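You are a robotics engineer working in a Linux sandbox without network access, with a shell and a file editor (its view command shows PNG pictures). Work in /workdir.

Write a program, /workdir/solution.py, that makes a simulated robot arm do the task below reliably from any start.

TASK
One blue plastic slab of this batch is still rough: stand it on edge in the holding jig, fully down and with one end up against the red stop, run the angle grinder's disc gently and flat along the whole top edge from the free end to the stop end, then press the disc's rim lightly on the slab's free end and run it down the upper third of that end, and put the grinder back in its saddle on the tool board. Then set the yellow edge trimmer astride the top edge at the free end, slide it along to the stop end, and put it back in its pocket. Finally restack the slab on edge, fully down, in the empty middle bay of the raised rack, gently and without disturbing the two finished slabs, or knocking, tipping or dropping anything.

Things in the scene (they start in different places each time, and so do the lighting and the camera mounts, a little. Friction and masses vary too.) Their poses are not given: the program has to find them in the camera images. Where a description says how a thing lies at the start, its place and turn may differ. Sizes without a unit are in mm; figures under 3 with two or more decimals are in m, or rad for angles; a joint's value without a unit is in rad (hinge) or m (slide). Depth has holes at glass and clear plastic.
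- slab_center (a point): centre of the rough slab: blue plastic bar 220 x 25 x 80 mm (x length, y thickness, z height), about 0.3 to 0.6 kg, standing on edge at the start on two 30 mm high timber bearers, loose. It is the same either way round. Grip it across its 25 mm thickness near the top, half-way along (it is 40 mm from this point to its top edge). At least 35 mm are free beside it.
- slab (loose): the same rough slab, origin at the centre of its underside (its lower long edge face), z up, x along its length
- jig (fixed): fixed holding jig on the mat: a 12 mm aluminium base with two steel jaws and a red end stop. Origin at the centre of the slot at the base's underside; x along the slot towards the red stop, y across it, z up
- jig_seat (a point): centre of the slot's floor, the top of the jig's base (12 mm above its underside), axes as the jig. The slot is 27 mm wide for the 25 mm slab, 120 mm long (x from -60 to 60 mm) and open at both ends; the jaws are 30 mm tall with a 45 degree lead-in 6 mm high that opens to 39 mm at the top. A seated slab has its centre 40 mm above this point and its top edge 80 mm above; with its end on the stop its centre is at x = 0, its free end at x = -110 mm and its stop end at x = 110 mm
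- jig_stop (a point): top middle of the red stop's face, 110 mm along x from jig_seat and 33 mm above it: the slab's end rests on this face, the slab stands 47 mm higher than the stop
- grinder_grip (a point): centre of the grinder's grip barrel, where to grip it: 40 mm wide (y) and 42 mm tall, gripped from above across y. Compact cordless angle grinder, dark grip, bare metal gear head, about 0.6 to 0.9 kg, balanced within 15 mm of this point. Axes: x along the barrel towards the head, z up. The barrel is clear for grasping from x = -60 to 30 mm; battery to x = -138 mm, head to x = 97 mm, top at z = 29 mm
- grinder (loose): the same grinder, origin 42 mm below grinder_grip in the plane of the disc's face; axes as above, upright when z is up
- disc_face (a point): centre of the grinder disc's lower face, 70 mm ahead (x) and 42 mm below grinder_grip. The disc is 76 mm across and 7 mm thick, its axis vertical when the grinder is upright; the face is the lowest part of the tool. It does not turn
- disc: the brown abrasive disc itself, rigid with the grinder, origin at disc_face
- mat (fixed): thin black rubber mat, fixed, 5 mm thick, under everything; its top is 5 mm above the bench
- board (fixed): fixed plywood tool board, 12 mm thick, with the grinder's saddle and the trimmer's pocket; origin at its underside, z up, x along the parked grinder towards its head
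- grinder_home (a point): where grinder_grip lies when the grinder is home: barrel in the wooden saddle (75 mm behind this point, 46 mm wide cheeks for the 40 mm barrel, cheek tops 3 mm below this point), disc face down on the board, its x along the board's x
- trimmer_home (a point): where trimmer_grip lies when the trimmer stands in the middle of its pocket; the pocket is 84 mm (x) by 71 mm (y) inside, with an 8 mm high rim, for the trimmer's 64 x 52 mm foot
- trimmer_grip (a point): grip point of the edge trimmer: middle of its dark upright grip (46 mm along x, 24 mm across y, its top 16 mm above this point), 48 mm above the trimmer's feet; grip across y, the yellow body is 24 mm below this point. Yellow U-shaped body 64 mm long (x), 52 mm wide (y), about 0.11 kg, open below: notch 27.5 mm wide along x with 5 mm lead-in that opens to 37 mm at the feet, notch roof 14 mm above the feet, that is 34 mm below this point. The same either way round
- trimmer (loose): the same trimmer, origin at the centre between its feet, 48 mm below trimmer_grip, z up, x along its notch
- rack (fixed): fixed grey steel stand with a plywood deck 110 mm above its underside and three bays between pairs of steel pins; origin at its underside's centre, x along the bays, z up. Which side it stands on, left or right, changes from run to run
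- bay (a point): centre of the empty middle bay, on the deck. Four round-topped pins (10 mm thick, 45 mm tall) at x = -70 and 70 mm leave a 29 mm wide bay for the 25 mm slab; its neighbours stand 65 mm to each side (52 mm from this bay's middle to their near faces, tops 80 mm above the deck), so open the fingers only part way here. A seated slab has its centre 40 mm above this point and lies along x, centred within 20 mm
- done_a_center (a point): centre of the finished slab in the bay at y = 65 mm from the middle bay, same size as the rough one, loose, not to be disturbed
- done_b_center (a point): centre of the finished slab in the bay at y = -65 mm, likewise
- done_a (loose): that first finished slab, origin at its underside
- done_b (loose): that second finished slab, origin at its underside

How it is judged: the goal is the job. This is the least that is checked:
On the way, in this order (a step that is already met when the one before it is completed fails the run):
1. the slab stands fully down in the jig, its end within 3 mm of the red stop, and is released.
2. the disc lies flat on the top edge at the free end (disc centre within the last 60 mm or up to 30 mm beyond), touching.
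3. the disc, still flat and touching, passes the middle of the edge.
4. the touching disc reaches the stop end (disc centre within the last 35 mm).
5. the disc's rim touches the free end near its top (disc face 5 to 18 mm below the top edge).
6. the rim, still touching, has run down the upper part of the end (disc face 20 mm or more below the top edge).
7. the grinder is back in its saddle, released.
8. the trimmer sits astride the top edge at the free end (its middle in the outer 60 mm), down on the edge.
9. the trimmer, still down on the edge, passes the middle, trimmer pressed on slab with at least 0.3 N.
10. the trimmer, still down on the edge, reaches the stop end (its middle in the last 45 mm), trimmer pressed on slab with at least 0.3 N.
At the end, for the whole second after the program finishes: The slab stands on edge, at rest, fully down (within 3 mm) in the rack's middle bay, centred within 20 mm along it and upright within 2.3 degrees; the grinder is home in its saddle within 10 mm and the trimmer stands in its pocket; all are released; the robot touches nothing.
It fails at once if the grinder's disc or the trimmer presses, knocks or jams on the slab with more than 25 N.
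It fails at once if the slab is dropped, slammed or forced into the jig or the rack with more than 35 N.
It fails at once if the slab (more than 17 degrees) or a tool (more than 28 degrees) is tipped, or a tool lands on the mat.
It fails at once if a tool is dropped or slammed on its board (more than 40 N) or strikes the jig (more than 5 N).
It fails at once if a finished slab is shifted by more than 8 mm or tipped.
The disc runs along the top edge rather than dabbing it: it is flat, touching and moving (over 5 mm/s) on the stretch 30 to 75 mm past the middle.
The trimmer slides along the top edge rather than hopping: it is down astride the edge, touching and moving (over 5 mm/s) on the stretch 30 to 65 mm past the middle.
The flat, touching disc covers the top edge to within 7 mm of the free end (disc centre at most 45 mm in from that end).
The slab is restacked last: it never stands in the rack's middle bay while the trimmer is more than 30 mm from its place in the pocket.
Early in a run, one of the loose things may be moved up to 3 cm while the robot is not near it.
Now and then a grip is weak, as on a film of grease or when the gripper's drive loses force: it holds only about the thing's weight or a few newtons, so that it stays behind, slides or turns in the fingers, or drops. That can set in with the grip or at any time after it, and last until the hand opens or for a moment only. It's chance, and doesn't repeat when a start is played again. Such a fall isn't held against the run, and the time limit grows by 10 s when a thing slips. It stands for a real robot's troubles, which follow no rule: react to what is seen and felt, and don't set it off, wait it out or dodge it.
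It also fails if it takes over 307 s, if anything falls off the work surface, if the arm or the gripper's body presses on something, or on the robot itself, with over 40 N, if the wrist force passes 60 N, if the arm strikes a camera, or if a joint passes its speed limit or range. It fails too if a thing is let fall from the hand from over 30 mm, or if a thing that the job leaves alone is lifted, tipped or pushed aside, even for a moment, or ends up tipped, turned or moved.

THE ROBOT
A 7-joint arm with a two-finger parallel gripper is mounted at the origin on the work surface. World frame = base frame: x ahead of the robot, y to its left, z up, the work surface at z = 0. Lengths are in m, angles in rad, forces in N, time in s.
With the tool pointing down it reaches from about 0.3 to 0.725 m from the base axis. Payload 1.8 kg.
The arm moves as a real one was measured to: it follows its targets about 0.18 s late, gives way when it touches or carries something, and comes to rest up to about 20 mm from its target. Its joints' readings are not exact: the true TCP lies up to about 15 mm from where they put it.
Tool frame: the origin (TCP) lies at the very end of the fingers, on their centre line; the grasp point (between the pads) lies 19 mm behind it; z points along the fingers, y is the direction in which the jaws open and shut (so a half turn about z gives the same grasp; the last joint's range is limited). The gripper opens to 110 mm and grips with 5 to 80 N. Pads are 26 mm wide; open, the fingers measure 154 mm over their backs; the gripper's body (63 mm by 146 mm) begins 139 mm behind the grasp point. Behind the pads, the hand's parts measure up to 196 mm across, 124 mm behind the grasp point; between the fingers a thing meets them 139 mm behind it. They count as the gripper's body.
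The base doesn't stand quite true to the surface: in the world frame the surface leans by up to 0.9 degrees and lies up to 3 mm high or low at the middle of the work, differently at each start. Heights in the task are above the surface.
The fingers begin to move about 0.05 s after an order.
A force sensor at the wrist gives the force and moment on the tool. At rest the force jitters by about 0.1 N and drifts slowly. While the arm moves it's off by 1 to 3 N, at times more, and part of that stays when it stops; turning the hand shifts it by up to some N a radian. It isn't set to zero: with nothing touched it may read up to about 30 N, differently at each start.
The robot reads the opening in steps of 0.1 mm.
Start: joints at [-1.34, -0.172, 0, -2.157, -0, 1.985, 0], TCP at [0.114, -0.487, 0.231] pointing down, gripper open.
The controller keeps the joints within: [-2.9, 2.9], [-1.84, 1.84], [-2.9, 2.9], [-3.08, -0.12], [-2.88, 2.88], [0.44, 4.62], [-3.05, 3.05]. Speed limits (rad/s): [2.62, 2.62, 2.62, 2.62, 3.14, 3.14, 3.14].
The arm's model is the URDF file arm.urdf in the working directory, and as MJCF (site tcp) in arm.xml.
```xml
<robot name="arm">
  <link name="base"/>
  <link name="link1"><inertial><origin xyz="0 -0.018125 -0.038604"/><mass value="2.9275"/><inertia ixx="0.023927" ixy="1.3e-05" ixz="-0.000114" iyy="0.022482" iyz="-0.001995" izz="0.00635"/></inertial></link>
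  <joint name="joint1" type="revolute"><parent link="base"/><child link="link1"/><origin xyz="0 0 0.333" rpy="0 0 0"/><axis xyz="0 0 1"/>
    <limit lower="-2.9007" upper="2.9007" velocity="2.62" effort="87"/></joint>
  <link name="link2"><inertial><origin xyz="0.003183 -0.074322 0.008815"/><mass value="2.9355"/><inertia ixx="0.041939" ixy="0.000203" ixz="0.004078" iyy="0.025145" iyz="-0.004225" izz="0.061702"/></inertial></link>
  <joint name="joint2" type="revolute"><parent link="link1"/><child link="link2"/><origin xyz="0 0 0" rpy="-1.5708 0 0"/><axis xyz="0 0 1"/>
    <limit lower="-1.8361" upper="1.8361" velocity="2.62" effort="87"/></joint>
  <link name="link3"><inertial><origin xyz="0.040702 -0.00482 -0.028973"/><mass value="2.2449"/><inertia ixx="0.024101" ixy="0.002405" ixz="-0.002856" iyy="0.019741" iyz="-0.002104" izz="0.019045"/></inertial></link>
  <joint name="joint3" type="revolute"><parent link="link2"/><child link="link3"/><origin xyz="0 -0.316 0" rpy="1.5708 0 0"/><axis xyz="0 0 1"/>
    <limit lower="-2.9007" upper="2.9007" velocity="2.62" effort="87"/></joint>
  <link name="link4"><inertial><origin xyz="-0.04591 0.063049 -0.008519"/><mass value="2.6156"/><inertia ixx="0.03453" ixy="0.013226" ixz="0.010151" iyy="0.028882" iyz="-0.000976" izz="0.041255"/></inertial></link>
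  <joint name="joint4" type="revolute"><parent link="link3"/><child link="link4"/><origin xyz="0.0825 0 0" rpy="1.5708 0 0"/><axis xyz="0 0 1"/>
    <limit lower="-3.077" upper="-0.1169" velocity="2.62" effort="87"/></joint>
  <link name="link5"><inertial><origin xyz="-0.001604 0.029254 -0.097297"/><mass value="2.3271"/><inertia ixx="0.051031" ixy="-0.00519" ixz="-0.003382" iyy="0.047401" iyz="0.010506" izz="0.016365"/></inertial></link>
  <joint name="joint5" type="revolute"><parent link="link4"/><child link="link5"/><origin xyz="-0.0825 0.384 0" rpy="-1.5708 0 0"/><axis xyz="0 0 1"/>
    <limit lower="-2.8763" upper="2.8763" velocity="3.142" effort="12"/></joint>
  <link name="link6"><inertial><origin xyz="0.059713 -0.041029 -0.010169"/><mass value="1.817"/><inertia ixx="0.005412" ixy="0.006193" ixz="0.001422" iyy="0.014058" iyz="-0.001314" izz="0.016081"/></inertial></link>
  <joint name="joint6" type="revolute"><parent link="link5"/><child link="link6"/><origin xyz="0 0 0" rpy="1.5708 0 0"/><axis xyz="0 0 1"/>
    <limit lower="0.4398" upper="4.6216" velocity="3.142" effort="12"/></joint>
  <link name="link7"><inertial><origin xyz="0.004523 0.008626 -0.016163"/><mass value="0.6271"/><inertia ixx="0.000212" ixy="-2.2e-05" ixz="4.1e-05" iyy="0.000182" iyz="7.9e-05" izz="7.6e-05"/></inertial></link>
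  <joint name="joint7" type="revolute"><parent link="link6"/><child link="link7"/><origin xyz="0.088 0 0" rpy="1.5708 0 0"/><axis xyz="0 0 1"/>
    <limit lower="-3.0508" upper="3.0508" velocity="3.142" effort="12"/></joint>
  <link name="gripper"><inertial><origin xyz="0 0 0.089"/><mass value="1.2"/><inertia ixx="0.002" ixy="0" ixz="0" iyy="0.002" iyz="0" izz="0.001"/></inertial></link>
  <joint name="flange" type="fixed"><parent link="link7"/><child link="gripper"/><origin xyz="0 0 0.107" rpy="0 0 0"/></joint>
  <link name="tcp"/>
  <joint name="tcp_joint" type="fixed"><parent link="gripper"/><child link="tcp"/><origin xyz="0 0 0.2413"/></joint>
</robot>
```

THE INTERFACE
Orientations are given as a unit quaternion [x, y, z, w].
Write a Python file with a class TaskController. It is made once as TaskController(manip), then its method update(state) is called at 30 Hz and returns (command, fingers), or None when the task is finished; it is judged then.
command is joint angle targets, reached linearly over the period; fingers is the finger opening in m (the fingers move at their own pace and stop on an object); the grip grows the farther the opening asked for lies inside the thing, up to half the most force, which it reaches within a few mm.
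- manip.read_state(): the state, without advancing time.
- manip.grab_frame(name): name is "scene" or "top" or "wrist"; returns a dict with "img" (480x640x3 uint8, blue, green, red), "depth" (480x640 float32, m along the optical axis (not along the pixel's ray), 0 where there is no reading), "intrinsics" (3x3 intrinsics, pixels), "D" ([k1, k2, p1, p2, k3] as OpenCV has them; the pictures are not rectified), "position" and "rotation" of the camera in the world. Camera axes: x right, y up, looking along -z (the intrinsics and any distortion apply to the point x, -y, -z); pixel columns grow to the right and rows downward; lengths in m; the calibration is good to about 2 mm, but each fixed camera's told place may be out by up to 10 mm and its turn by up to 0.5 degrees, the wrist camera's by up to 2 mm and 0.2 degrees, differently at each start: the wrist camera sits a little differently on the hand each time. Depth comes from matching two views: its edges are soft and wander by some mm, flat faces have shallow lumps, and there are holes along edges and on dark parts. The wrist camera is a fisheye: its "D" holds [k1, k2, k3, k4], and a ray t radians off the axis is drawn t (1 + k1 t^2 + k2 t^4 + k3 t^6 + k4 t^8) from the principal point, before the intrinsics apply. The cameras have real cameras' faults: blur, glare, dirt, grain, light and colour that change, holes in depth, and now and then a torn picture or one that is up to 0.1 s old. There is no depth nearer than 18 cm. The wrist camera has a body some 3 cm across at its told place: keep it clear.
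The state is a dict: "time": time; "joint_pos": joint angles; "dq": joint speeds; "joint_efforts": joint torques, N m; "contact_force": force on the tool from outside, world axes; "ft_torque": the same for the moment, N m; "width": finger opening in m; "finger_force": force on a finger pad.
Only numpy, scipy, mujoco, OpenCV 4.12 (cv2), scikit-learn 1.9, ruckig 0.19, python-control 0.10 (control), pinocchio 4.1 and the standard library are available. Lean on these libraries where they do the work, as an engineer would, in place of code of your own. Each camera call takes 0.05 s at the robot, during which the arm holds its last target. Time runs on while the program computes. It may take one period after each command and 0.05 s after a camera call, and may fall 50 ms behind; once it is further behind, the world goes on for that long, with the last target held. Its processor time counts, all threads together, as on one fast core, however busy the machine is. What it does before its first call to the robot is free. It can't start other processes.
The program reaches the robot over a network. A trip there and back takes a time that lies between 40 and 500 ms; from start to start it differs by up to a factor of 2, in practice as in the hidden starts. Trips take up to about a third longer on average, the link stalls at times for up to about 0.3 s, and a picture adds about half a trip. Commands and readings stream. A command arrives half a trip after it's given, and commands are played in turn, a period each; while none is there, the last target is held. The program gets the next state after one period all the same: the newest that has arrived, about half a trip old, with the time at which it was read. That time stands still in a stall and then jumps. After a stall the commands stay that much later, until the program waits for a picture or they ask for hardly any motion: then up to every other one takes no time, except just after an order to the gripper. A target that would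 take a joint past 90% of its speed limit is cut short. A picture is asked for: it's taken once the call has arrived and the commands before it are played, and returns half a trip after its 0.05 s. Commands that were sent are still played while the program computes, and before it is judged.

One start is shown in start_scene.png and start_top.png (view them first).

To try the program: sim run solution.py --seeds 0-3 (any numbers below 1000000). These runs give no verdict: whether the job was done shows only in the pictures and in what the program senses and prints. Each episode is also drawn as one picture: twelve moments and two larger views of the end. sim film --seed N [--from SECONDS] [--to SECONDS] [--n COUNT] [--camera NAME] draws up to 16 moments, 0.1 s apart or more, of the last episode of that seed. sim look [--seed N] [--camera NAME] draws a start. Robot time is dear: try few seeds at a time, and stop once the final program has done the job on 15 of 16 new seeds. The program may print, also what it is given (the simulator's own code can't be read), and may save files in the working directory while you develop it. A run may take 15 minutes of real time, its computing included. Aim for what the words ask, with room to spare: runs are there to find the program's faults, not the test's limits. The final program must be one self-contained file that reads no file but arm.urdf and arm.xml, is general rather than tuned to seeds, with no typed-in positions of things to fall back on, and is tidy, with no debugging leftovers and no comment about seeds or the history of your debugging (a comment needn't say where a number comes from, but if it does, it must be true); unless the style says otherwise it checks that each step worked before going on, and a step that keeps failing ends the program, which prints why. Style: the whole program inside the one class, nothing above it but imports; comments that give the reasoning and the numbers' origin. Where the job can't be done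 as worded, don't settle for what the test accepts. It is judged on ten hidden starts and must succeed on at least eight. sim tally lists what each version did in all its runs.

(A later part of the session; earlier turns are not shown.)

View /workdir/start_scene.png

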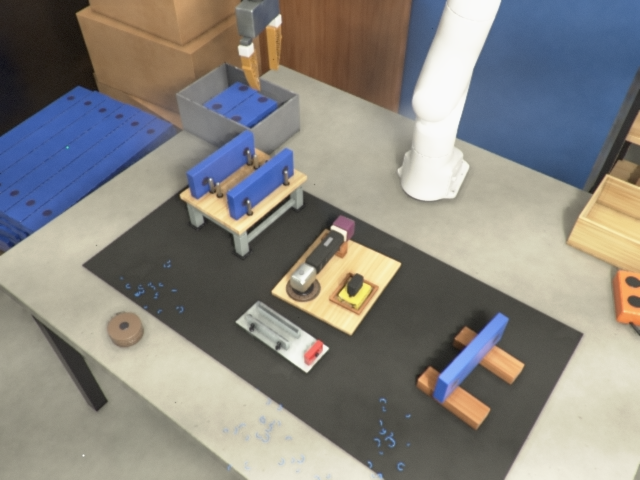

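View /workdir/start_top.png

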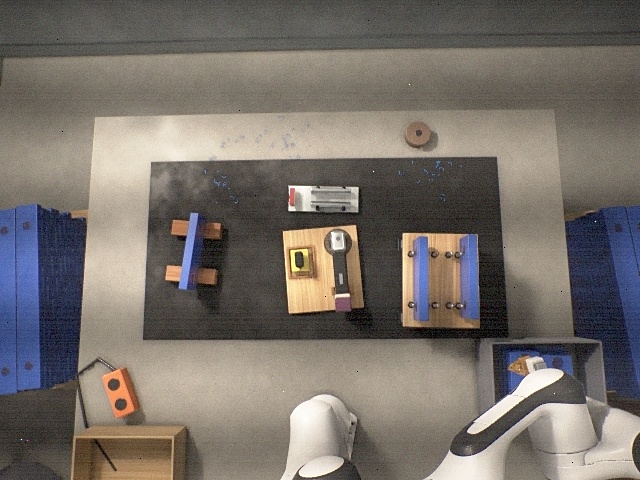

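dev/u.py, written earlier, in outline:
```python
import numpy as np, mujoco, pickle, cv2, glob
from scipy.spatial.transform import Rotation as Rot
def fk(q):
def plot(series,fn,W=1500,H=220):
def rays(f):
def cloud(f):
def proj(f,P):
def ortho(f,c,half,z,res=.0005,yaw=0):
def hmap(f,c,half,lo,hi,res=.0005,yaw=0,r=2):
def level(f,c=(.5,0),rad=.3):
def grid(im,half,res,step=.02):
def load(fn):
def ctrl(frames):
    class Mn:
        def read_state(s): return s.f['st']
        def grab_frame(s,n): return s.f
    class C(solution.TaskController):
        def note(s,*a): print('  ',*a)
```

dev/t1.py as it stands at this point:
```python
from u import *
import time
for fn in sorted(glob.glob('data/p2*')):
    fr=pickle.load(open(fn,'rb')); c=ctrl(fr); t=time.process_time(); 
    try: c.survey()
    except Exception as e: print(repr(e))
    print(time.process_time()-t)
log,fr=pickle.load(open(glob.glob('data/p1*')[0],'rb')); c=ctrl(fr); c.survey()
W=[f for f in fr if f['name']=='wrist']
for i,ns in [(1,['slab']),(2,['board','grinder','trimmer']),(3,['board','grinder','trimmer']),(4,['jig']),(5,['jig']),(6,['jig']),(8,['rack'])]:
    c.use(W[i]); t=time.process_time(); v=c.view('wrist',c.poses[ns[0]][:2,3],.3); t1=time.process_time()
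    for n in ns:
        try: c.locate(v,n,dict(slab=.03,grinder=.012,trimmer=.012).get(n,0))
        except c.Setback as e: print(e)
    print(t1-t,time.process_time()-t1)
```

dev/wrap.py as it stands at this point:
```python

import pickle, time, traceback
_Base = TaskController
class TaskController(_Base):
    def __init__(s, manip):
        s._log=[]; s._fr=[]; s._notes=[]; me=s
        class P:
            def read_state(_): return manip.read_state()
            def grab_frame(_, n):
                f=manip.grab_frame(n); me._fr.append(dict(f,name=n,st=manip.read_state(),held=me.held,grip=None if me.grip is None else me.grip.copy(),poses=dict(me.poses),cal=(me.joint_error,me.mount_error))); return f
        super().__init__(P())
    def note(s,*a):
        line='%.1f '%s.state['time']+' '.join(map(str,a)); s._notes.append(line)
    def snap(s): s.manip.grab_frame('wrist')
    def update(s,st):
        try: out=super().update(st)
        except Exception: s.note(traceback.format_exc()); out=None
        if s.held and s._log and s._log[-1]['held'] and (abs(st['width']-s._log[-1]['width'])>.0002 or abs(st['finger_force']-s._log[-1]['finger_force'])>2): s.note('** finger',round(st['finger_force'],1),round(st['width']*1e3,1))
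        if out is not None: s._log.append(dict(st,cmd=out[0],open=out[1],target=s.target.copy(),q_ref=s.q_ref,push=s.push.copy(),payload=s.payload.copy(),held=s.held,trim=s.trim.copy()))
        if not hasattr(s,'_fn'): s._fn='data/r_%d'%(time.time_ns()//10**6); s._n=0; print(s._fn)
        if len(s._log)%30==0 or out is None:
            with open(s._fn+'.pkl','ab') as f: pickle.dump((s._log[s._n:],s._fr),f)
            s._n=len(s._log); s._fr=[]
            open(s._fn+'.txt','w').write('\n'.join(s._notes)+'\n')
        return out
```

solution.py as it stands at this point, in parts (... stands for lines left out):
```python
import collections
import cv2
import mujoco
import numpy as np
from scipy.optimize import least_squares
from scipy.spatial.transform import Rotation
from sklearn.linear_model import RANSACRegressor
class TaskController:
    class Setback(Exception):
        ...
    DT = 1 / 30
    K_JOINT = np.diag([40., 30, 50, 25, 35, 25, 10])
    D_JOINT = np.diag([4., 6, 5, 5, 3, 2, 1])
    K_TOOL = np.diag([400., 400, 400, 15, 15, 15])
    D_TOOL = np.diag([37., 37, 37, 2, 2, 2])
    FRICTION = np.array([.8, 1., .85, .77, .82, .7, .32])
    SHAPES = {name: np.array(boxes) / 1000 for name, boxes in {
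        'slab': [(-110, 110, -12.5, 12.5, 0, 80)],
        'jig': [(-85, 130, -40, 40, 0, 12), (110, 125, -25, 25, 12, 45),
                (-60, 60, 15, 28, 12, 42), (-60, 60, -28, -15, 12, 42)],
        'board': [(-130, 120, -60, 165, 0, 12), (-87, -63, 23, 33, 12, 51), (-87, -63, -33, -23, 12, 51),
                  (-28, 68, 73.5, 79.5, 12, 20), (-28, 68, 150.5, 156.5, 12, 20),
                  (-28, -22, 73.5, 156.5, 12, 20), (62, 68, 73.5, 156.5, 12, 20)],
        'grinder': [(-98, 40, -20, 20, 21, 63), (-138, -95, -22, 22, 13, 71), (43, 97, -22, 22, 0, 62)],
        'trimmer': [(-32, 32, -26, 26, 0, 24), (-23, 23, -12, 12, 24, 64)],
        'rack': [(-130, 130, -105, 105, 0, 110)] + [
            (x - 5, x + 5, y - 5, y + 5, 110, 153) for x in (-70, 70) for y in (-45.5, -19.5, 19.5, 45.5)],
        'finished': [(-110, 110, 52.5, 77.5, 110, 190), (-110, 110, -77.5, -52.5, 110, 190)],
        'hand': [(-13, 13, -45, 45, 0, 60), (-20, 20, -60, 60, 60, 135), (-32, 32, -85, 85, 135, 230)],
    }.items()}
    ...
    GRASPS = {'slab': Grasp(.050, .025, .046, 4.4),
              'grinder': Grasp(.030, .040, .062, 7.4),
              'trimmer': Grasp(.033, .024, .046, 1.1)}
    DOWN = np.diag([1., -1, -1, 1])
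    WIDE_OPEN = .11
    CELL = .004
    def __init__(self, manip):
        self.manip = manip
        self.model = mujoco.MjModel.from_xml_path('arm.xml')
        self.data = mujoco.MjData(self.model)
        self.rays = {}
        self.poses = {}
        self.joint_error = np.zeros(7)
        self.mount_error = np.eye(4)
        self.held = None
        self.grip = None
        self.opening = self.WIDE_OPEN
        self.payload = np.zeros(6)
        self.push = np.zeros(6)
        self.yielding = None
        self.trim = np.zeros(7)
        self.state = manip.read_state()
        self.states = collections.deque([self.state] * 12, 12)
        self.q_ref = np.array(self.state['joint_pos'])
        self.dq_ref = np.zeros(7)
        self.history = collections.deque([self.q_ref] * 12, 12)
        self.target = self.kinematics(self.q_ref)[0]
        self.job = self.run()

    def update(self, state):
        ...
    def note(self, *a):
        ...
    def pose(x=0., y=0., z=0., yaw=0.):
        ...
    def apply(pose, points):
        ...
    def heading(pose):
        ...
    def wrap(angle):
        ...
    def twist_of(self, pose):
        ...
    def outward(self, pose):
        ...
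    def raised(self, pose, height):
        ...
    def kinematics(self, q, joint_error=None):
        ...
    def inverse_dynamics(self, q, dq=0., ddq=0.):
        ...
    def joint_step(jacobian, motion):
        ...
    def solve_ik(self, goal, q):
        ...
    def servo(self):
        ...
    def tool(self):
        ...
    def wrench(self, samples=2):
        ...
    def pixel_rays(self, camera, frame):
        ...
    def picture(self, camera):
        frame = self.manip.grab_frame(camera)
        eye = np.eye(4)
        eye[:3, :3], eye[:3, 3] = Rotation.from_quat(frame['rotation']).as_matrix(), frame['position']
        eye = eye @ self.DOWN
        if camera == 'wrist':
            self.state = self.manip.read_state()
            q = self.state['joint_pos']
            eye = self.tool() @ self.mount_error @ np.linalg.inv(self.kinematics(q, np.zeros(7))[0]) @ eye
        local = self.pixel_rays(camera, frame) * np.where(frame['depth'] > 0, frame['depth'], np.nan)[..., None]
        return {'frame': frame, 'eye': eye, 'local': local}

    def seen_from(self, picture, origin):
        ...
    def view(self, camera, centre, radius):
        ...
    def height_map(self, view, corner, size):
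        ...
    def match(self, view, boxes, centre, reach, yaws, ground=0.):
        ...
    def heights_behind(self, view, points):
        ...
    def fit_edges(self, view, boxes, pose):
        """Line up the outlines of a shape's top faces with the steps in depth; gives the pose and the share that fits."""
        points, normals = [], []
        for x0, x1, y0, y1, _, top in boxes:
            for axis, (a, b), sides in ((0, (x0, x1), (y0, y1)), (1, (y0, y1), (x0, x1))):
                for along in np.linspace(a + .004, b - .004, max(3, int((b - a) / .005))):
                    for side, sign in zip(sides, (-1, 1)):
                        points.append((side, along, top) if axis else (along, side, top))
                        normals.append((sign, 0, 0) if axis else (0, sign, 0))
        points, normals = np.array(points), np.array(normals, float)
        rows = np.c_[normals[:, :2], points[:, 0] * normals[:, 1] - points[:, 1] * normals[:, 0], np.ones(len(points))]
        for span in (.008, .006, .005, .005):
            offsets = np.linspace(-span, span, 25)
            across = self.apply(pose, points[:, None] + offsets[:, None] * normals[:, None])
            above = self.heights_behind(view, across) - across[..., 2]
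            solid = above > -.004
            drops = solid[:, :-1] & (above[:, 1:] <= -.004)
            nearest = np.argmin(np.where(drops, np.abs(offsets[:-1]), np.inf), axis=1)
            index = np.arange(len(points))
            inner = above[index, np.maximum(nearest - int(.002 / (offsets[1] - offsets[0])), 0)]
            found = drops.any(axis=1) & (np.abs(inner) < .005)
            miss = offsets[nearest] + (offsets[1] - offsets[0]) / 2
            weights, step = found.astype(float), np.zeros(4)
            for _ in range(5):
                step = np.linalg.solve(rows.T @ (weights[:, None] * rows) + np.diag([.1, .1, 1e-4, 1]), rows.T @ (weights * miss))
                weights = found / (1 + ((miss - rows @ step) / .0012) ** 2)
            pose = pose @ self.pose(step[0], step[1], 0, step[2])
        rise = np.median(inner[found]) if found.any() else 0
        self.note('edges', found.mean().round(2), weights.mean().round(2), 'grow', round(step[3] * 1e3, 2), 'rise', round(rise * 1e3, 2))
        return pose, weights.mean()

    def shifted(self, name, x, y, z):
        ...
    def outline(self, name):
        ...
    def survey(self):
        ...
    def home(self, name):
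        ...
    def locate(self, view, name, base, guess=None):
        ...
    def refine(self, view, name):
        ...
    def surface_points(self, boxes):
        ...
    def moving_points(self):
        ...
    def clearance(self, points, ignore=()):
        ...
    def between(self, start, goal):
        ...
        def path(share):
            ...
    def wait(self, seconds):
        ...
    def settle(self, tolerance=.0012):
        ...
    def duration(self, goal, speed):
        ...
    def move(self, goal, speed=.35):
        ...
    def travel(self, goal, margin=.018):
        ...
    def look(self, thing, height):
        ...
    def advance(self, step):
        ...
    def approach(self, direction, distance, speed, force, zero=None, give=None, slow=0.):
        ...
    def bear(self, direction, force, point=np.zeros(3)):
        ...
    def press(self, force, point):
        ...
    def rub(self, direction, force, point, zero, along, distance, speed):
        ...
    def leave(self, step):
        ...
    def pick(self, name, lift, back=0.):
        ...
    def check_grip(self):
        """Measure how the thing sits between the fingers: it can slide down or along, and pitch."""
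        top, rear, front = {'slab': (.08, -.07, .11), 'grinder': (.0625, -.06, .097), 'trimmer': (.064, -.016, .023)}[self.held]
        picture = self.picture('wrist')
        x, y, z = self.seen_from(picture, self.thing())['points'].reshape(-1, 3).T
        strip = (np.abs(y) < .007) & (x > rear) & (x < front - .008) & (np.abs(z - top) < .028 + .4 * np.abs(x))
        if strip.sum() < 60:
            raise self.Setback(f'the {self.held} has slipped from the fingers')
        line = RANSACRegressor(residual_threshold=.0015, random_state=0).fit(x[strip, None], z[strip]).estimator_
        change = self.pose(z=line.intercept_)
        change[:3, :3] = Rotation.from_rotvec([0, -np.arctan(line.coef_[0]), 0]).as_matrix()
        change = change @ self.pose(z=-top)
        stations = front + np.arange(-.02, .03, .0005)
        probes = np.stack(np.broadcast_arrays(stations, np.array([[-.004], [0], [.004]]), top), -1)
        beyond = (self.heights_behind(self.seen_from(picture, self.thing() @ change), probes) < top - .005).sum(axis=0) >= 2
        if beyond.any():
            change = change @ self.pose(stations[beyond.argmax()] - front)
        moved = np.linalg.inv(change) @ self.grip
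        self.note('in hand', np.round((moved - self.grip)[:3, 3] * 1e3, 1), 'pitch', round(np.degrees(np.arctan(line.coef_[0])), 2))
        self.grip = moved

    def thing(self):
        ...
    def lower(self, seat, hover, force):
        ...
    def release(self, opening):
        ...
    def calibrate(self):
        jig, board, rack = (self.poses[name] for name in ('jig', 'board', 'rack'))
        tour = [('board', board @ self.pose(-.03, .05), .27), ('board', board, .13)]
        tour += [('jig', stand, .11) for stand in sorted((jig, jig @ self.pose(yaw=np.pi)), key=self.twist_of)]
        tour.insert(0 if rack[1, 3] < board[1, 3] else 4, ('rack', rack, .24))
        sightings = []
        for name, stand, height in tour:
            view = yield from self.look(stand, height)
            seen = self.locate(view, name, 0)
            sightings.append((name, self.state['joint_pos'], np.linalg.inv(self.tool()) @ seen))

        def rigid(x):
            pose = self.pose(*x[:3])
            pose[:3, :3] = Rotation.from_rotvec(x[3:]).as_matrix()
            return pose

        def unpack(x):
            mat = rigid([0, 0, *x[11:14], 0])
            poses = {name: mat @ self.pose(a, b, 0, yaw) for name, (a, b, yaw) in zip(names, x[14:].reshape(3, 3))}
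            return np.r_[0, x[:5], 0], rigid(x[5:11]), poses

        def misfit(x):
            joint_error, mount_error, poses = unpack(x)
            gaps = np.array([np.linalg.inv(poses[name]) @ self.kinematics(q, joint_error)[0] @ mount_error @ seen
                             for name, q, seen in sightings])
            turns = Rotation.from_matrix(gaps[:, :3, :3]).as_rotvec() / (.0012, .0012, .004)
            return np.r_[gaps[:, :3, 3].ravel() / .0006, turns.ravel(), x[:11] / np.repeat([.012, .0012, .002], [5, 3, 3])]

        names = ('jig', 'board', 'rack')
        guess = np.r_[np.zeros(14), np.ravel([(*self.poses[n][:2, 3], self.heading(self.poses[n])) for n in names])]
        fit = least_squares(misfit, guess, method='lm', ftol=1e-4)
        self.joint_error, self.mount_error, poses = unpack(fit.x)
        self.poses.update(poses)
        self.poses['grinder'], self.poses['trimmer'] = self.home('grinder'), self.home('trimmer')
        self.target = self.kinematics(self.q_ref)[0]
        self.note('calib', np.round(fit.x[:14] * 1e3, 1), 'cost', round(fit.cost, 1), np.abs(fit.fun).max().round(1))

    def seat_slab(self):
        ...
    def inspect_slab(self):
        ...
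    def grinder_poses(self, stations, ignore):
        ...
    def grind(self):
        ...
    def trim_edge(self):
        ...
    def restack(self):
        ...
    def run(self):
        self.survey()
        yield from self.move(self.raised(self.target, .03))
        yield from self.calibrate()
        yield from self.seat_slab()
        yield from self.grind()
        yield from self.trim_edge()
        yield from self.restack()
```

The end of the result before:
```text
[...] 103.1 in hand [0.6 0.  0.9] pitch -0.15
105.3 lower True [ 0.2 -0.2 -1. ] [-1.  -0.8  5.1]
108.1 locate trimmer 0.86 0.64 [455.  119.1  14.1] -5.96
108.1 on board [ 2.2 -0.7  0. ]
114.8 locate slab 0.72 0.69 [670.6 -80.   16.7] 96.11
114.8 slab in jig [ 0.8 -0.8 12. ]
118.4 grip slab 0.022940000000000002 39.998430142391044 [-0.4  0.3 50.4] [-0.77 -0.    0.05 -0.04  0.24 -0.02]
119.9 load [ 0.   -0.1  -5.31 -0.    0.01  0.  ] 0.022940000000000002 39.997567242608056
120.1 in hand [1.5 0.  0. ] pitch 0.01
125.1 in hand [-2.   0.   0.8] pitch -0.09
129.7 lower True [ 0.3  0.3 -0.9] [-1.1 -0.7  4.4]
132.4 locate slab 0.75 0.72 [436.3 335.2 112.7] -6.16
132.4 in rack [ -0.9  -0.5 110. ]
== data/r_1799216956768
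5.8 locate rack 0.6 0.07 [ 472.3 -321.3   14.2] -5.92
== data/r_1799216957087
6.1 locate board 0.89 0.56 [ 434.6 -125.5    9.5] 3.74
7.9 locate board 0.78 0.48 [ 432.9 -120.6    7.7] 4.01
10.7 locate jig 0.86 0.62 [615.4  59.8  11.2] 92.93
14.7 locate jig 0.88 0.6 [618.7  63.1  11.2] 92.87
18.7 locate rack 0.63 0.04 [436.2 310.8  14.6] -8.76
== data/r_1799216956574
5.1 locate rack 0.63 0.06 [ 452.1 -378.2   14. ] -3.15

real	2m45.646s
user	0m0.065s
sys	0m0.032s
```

```bash
cd /workdir; cat > dev/t3.py <<'E'
from u import *
o=[]
for r in ['r_1799216956768','r_1799216957087','r_1799216956574']:
    L,F=load(r); c=ctrl(F); f=F[-1]; c.use(f); c.poses=f['poses']; v=c.view('wrist',c.poses['rack'][:2,3],.3); print(v['origin'])
    H=v['points'][...,2]; a=cv2.applyColorMap(np.clip(np.nan_to_num(H)/.02*255+128,0,255).astype(np.uint8),cv2.COLORMAP_TURBO); a[np.isnan(H)]=0
    b=cv2.applyColorMap(np.clip(np.nan_to_num(H-.11)/.02*255+128,0,255).astype(np.uint8),cv2.COLORMAP_TURBO); b[np.isnan(H)]=0
    o.append(np.hstack([f['img'],a,b])[:360])
cv2.imwrite('m.png',np.vstack(o))
E
python dev/t3.py
```

View /workdir/m.png

```text
[[ 1.     -0.0001  0.0039  0.444 ]
 [-0.0001  0.9995  0.0304 -0.296 ]
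 [-0.0039 -0.0304  0.9995  0.0135]
 [ 0.      0.      0.      1.    ]]
[[ 0.9996 -0.0001 -0.0281  0.4   ]
 [-0.0001  1.     -0.0085  0.316 ]
 [ 0.0281  0.0085  0.9996  0.0136]
 [ 0.      0.      0.      1.    ]]
[[ 1.     -0.0001  0.0099  0.436 ]
 [-0.0001  0.9997  0.0257 -0.36  ]
 [-0.0099 -0.0257  0.9996  0.0137]
 [ 0.      0.      0.      1.    ]]
```

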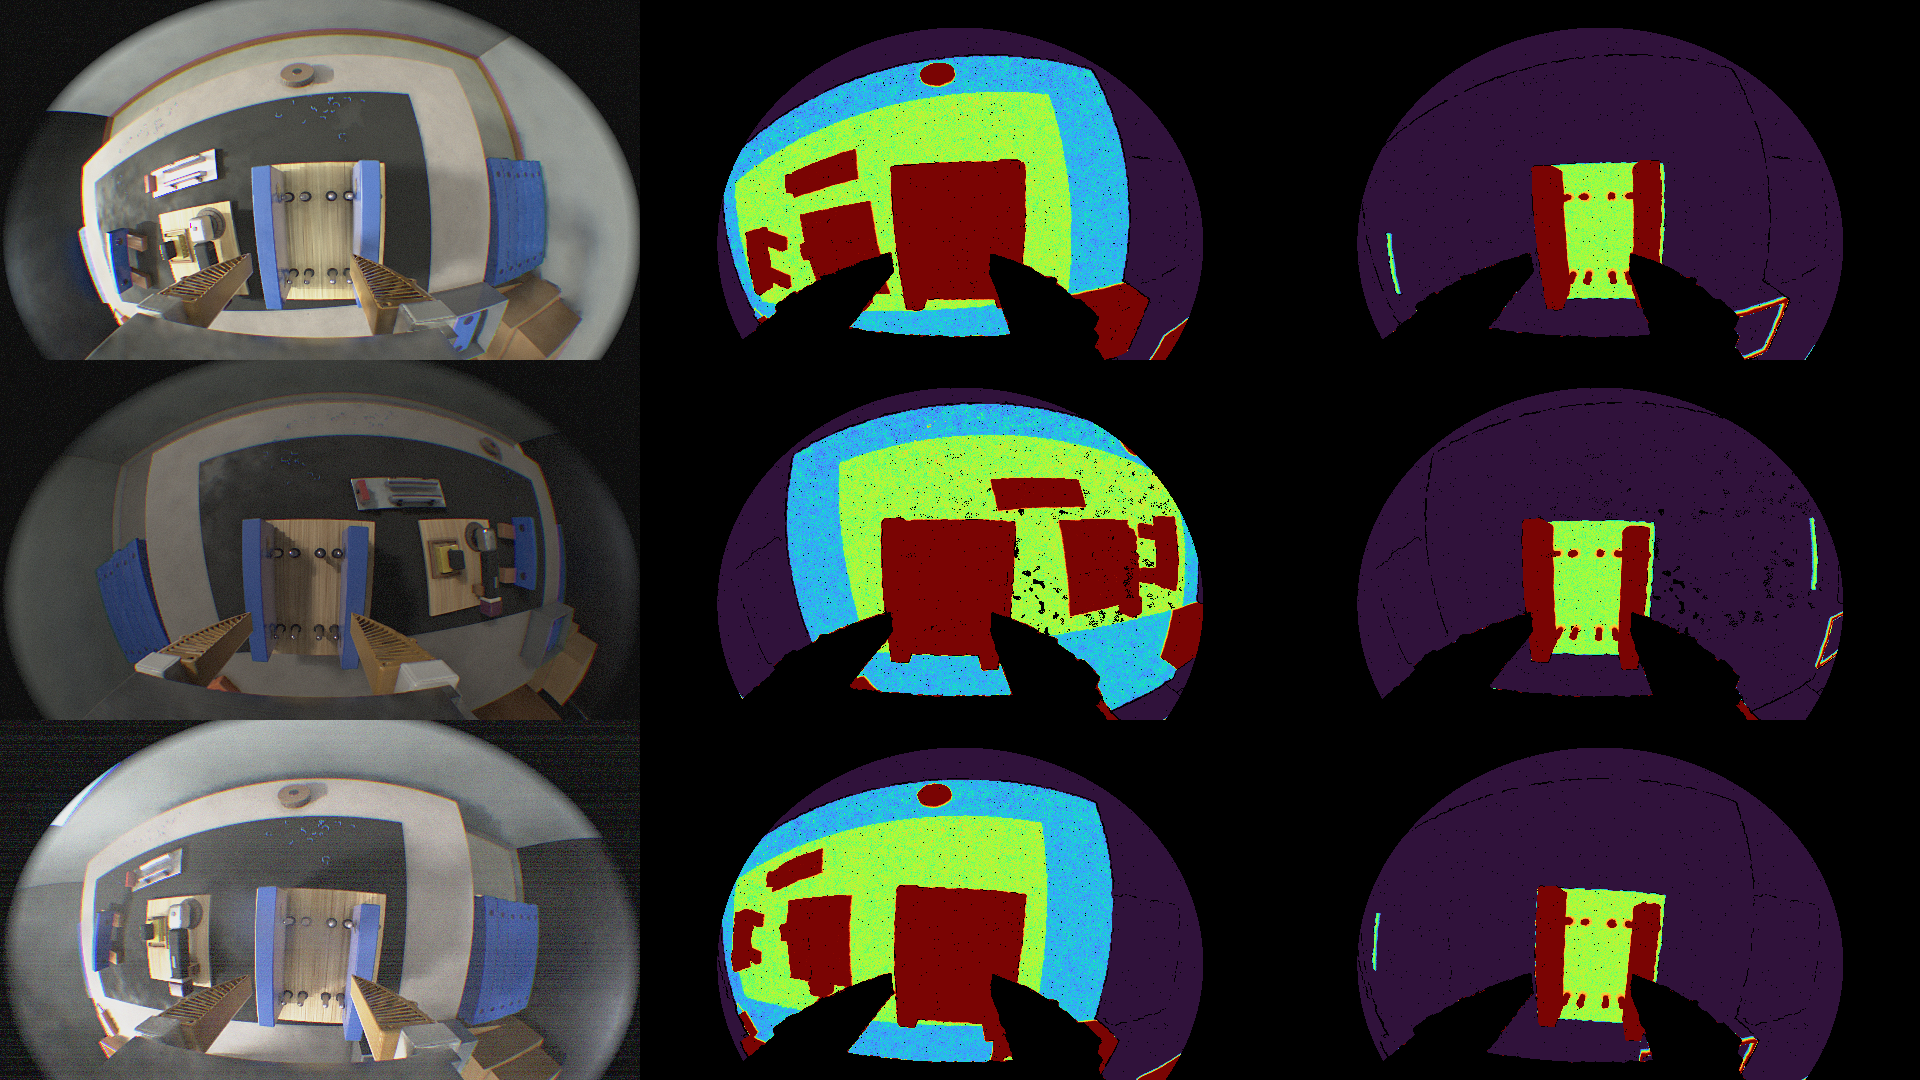

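```bash
cd /workdir; cat > dev/ed.py <<'E'
s=open('/workdir/solution.py').read()
def rep(a,b):
    global s
    assert s.count(a)>=1,a
    s=s.replace(a,b)
def between(a,b,new):
    global s
    i=s.index(a); j=s.index(b,i); s=s[:i]+new+s[j:]
def save(): open('/workdir/solution.py','w').write(s)
E
python - <<'E'
exec(open('dev/ed.py').read())
rep("for span in (.008, .006, .005, .005):","for span in (.024, .012, .006, .005, .005):")
rep("np.linspace(-span, span, 25)","np.linspace(-span, span, 33)")
rep("/ .0012) ** 2)","/ (span / 4)) ** 2)")
rep("nearest - int(.002 / (offsets[1] - offsets[0]))","nearest - round(.002 / (offsets[1] - offsets[0]))")
between("            self.state = self.manip.read_state()\n            q =","        local = self.pixel","""            self.state = self.manip.read_state()
            if self.mount is None:
                self.mount = np.linalg.inv(self.tool()) @ eye
            eye = self.tool() @ self.mount
""")
rep("self.mount_error = np.eye(4)","self.mount = None")
rep("self.joint_error, self.mount_error, poses = unpack(fit.x)","self.joint_error, mount_error, poses = unpack(fit.x)\n        self.mount = mount_error @ self.mount")
rep("        self.survey()\n","        self.picture('wrist')\n        self.survey()\n")
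rep("(.0625, -.06, .097)","(.0625, -.06, .095)")
save()
E
sed -i 's/me.mount_error/me.mount/' dev/wrap.py
cat > dev/t3.py <<'E'
from u import *
for r in ['r_1799216956768','r_1799216957087','r_1799216956574','r_1799216956648']:
    L,F=load(r); c=ctrl(F); f=F[-1] if len(F)<8 else F[5]; c.use(f); c.poses=f['poses']; v=c.view('wrist',c.poses['rack'][:2,3],.3); c.locate(v,'rack',0)
E
python dev/t3.py; python dev/t1.py | tail -40 | grep -v survey
```

```text
   edges 0.49 0.34 grow -1.77 rise 0.39
   locate rack 0.6 0.34 [ 454.7 -321.6   14.2] -5.9
   edges 0.48 0.32 grow -1.91 rise 0.13
   locate rack 0.63 0.32 [421.  310.5  14.1] -8.42
   edges 0.54 0.39 grow -1.38 rise 0.61
   locate rack 0.63 0.39 [ 438.4 -379.    14.2] -3.41
   edges 0.56 0.4 grow -1.49 rise 0.38
   locate rack 0.64 0.4 [456.2 329.4   9.7] -6.29
4.277810127999999
3.7936841279999953
   edges 0.71 0.61 grow -1.16 rise -0.18
   locate slab 0.66 0.61 [ 440.5 -305.5   40. ] 20.02
0.08018350400000429 0.13370416899999782
   edges 0.86 0.61 grow -0.39 rise -0.53
   locate board 0.87 0.61 [463.7   3.2  10.3] -4.21
   edges 0.69 0.47 grow -2.68 rise -1.9
   locate grinder 0.82 0.47 [466.3   3.6  22.3] -4.09
   edges 0.8 0.61 grow -1.22 rise -0.73
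   locate trimmer 0.77 0.61 [495.9 114.9  20.3] -6.51
0.04038231799999892 0.44776103600000283
   edges 0.77 0.56 grow -0.42 rise -0.37
   locate board 0.84 0.56 [462.2   7.4  10.7] -3.97
   edges 0.74 0.48 grow -2.54 rise -2.0
   locate grinder 0.79 0.48 [463.1   7.8  22.7] -3.68
   edges 0.8 0.6 grow -1.32 rise -0.53
   locate trimmer 0.74 0.6 [493.8 118.7  21. ] -5.68
0.03819040100000137 0.45843727000000456
   edges 0.79 0.54 grow -0.99 rise -0.57
   locate jig 0.81 0.54 [698.3  87.7   9. ] 97.9
0.03188917899999666 0.16072456900000276
   edges 0.87 0.61 grow -0.77 rise -0.25
   locate jig 0.82 0.61 [699.2  85.7   8.3] 97.77
0.03642725199999575 0.14261347300000438
   edges 0.55 0.37 grow -0.73 rise -0.53
   locate jig 0.54 0.37 [699.6  87.2   8.5] 98.01
0.030455737000004035 0.15984002999999802
   edges 0.58 0.38 grow -1.67 rise 0.21
   locate rack 0.72 0.38 [504.5 397.9  11.7] -2.23
0.04043674100000061 0.16870662199999487
```

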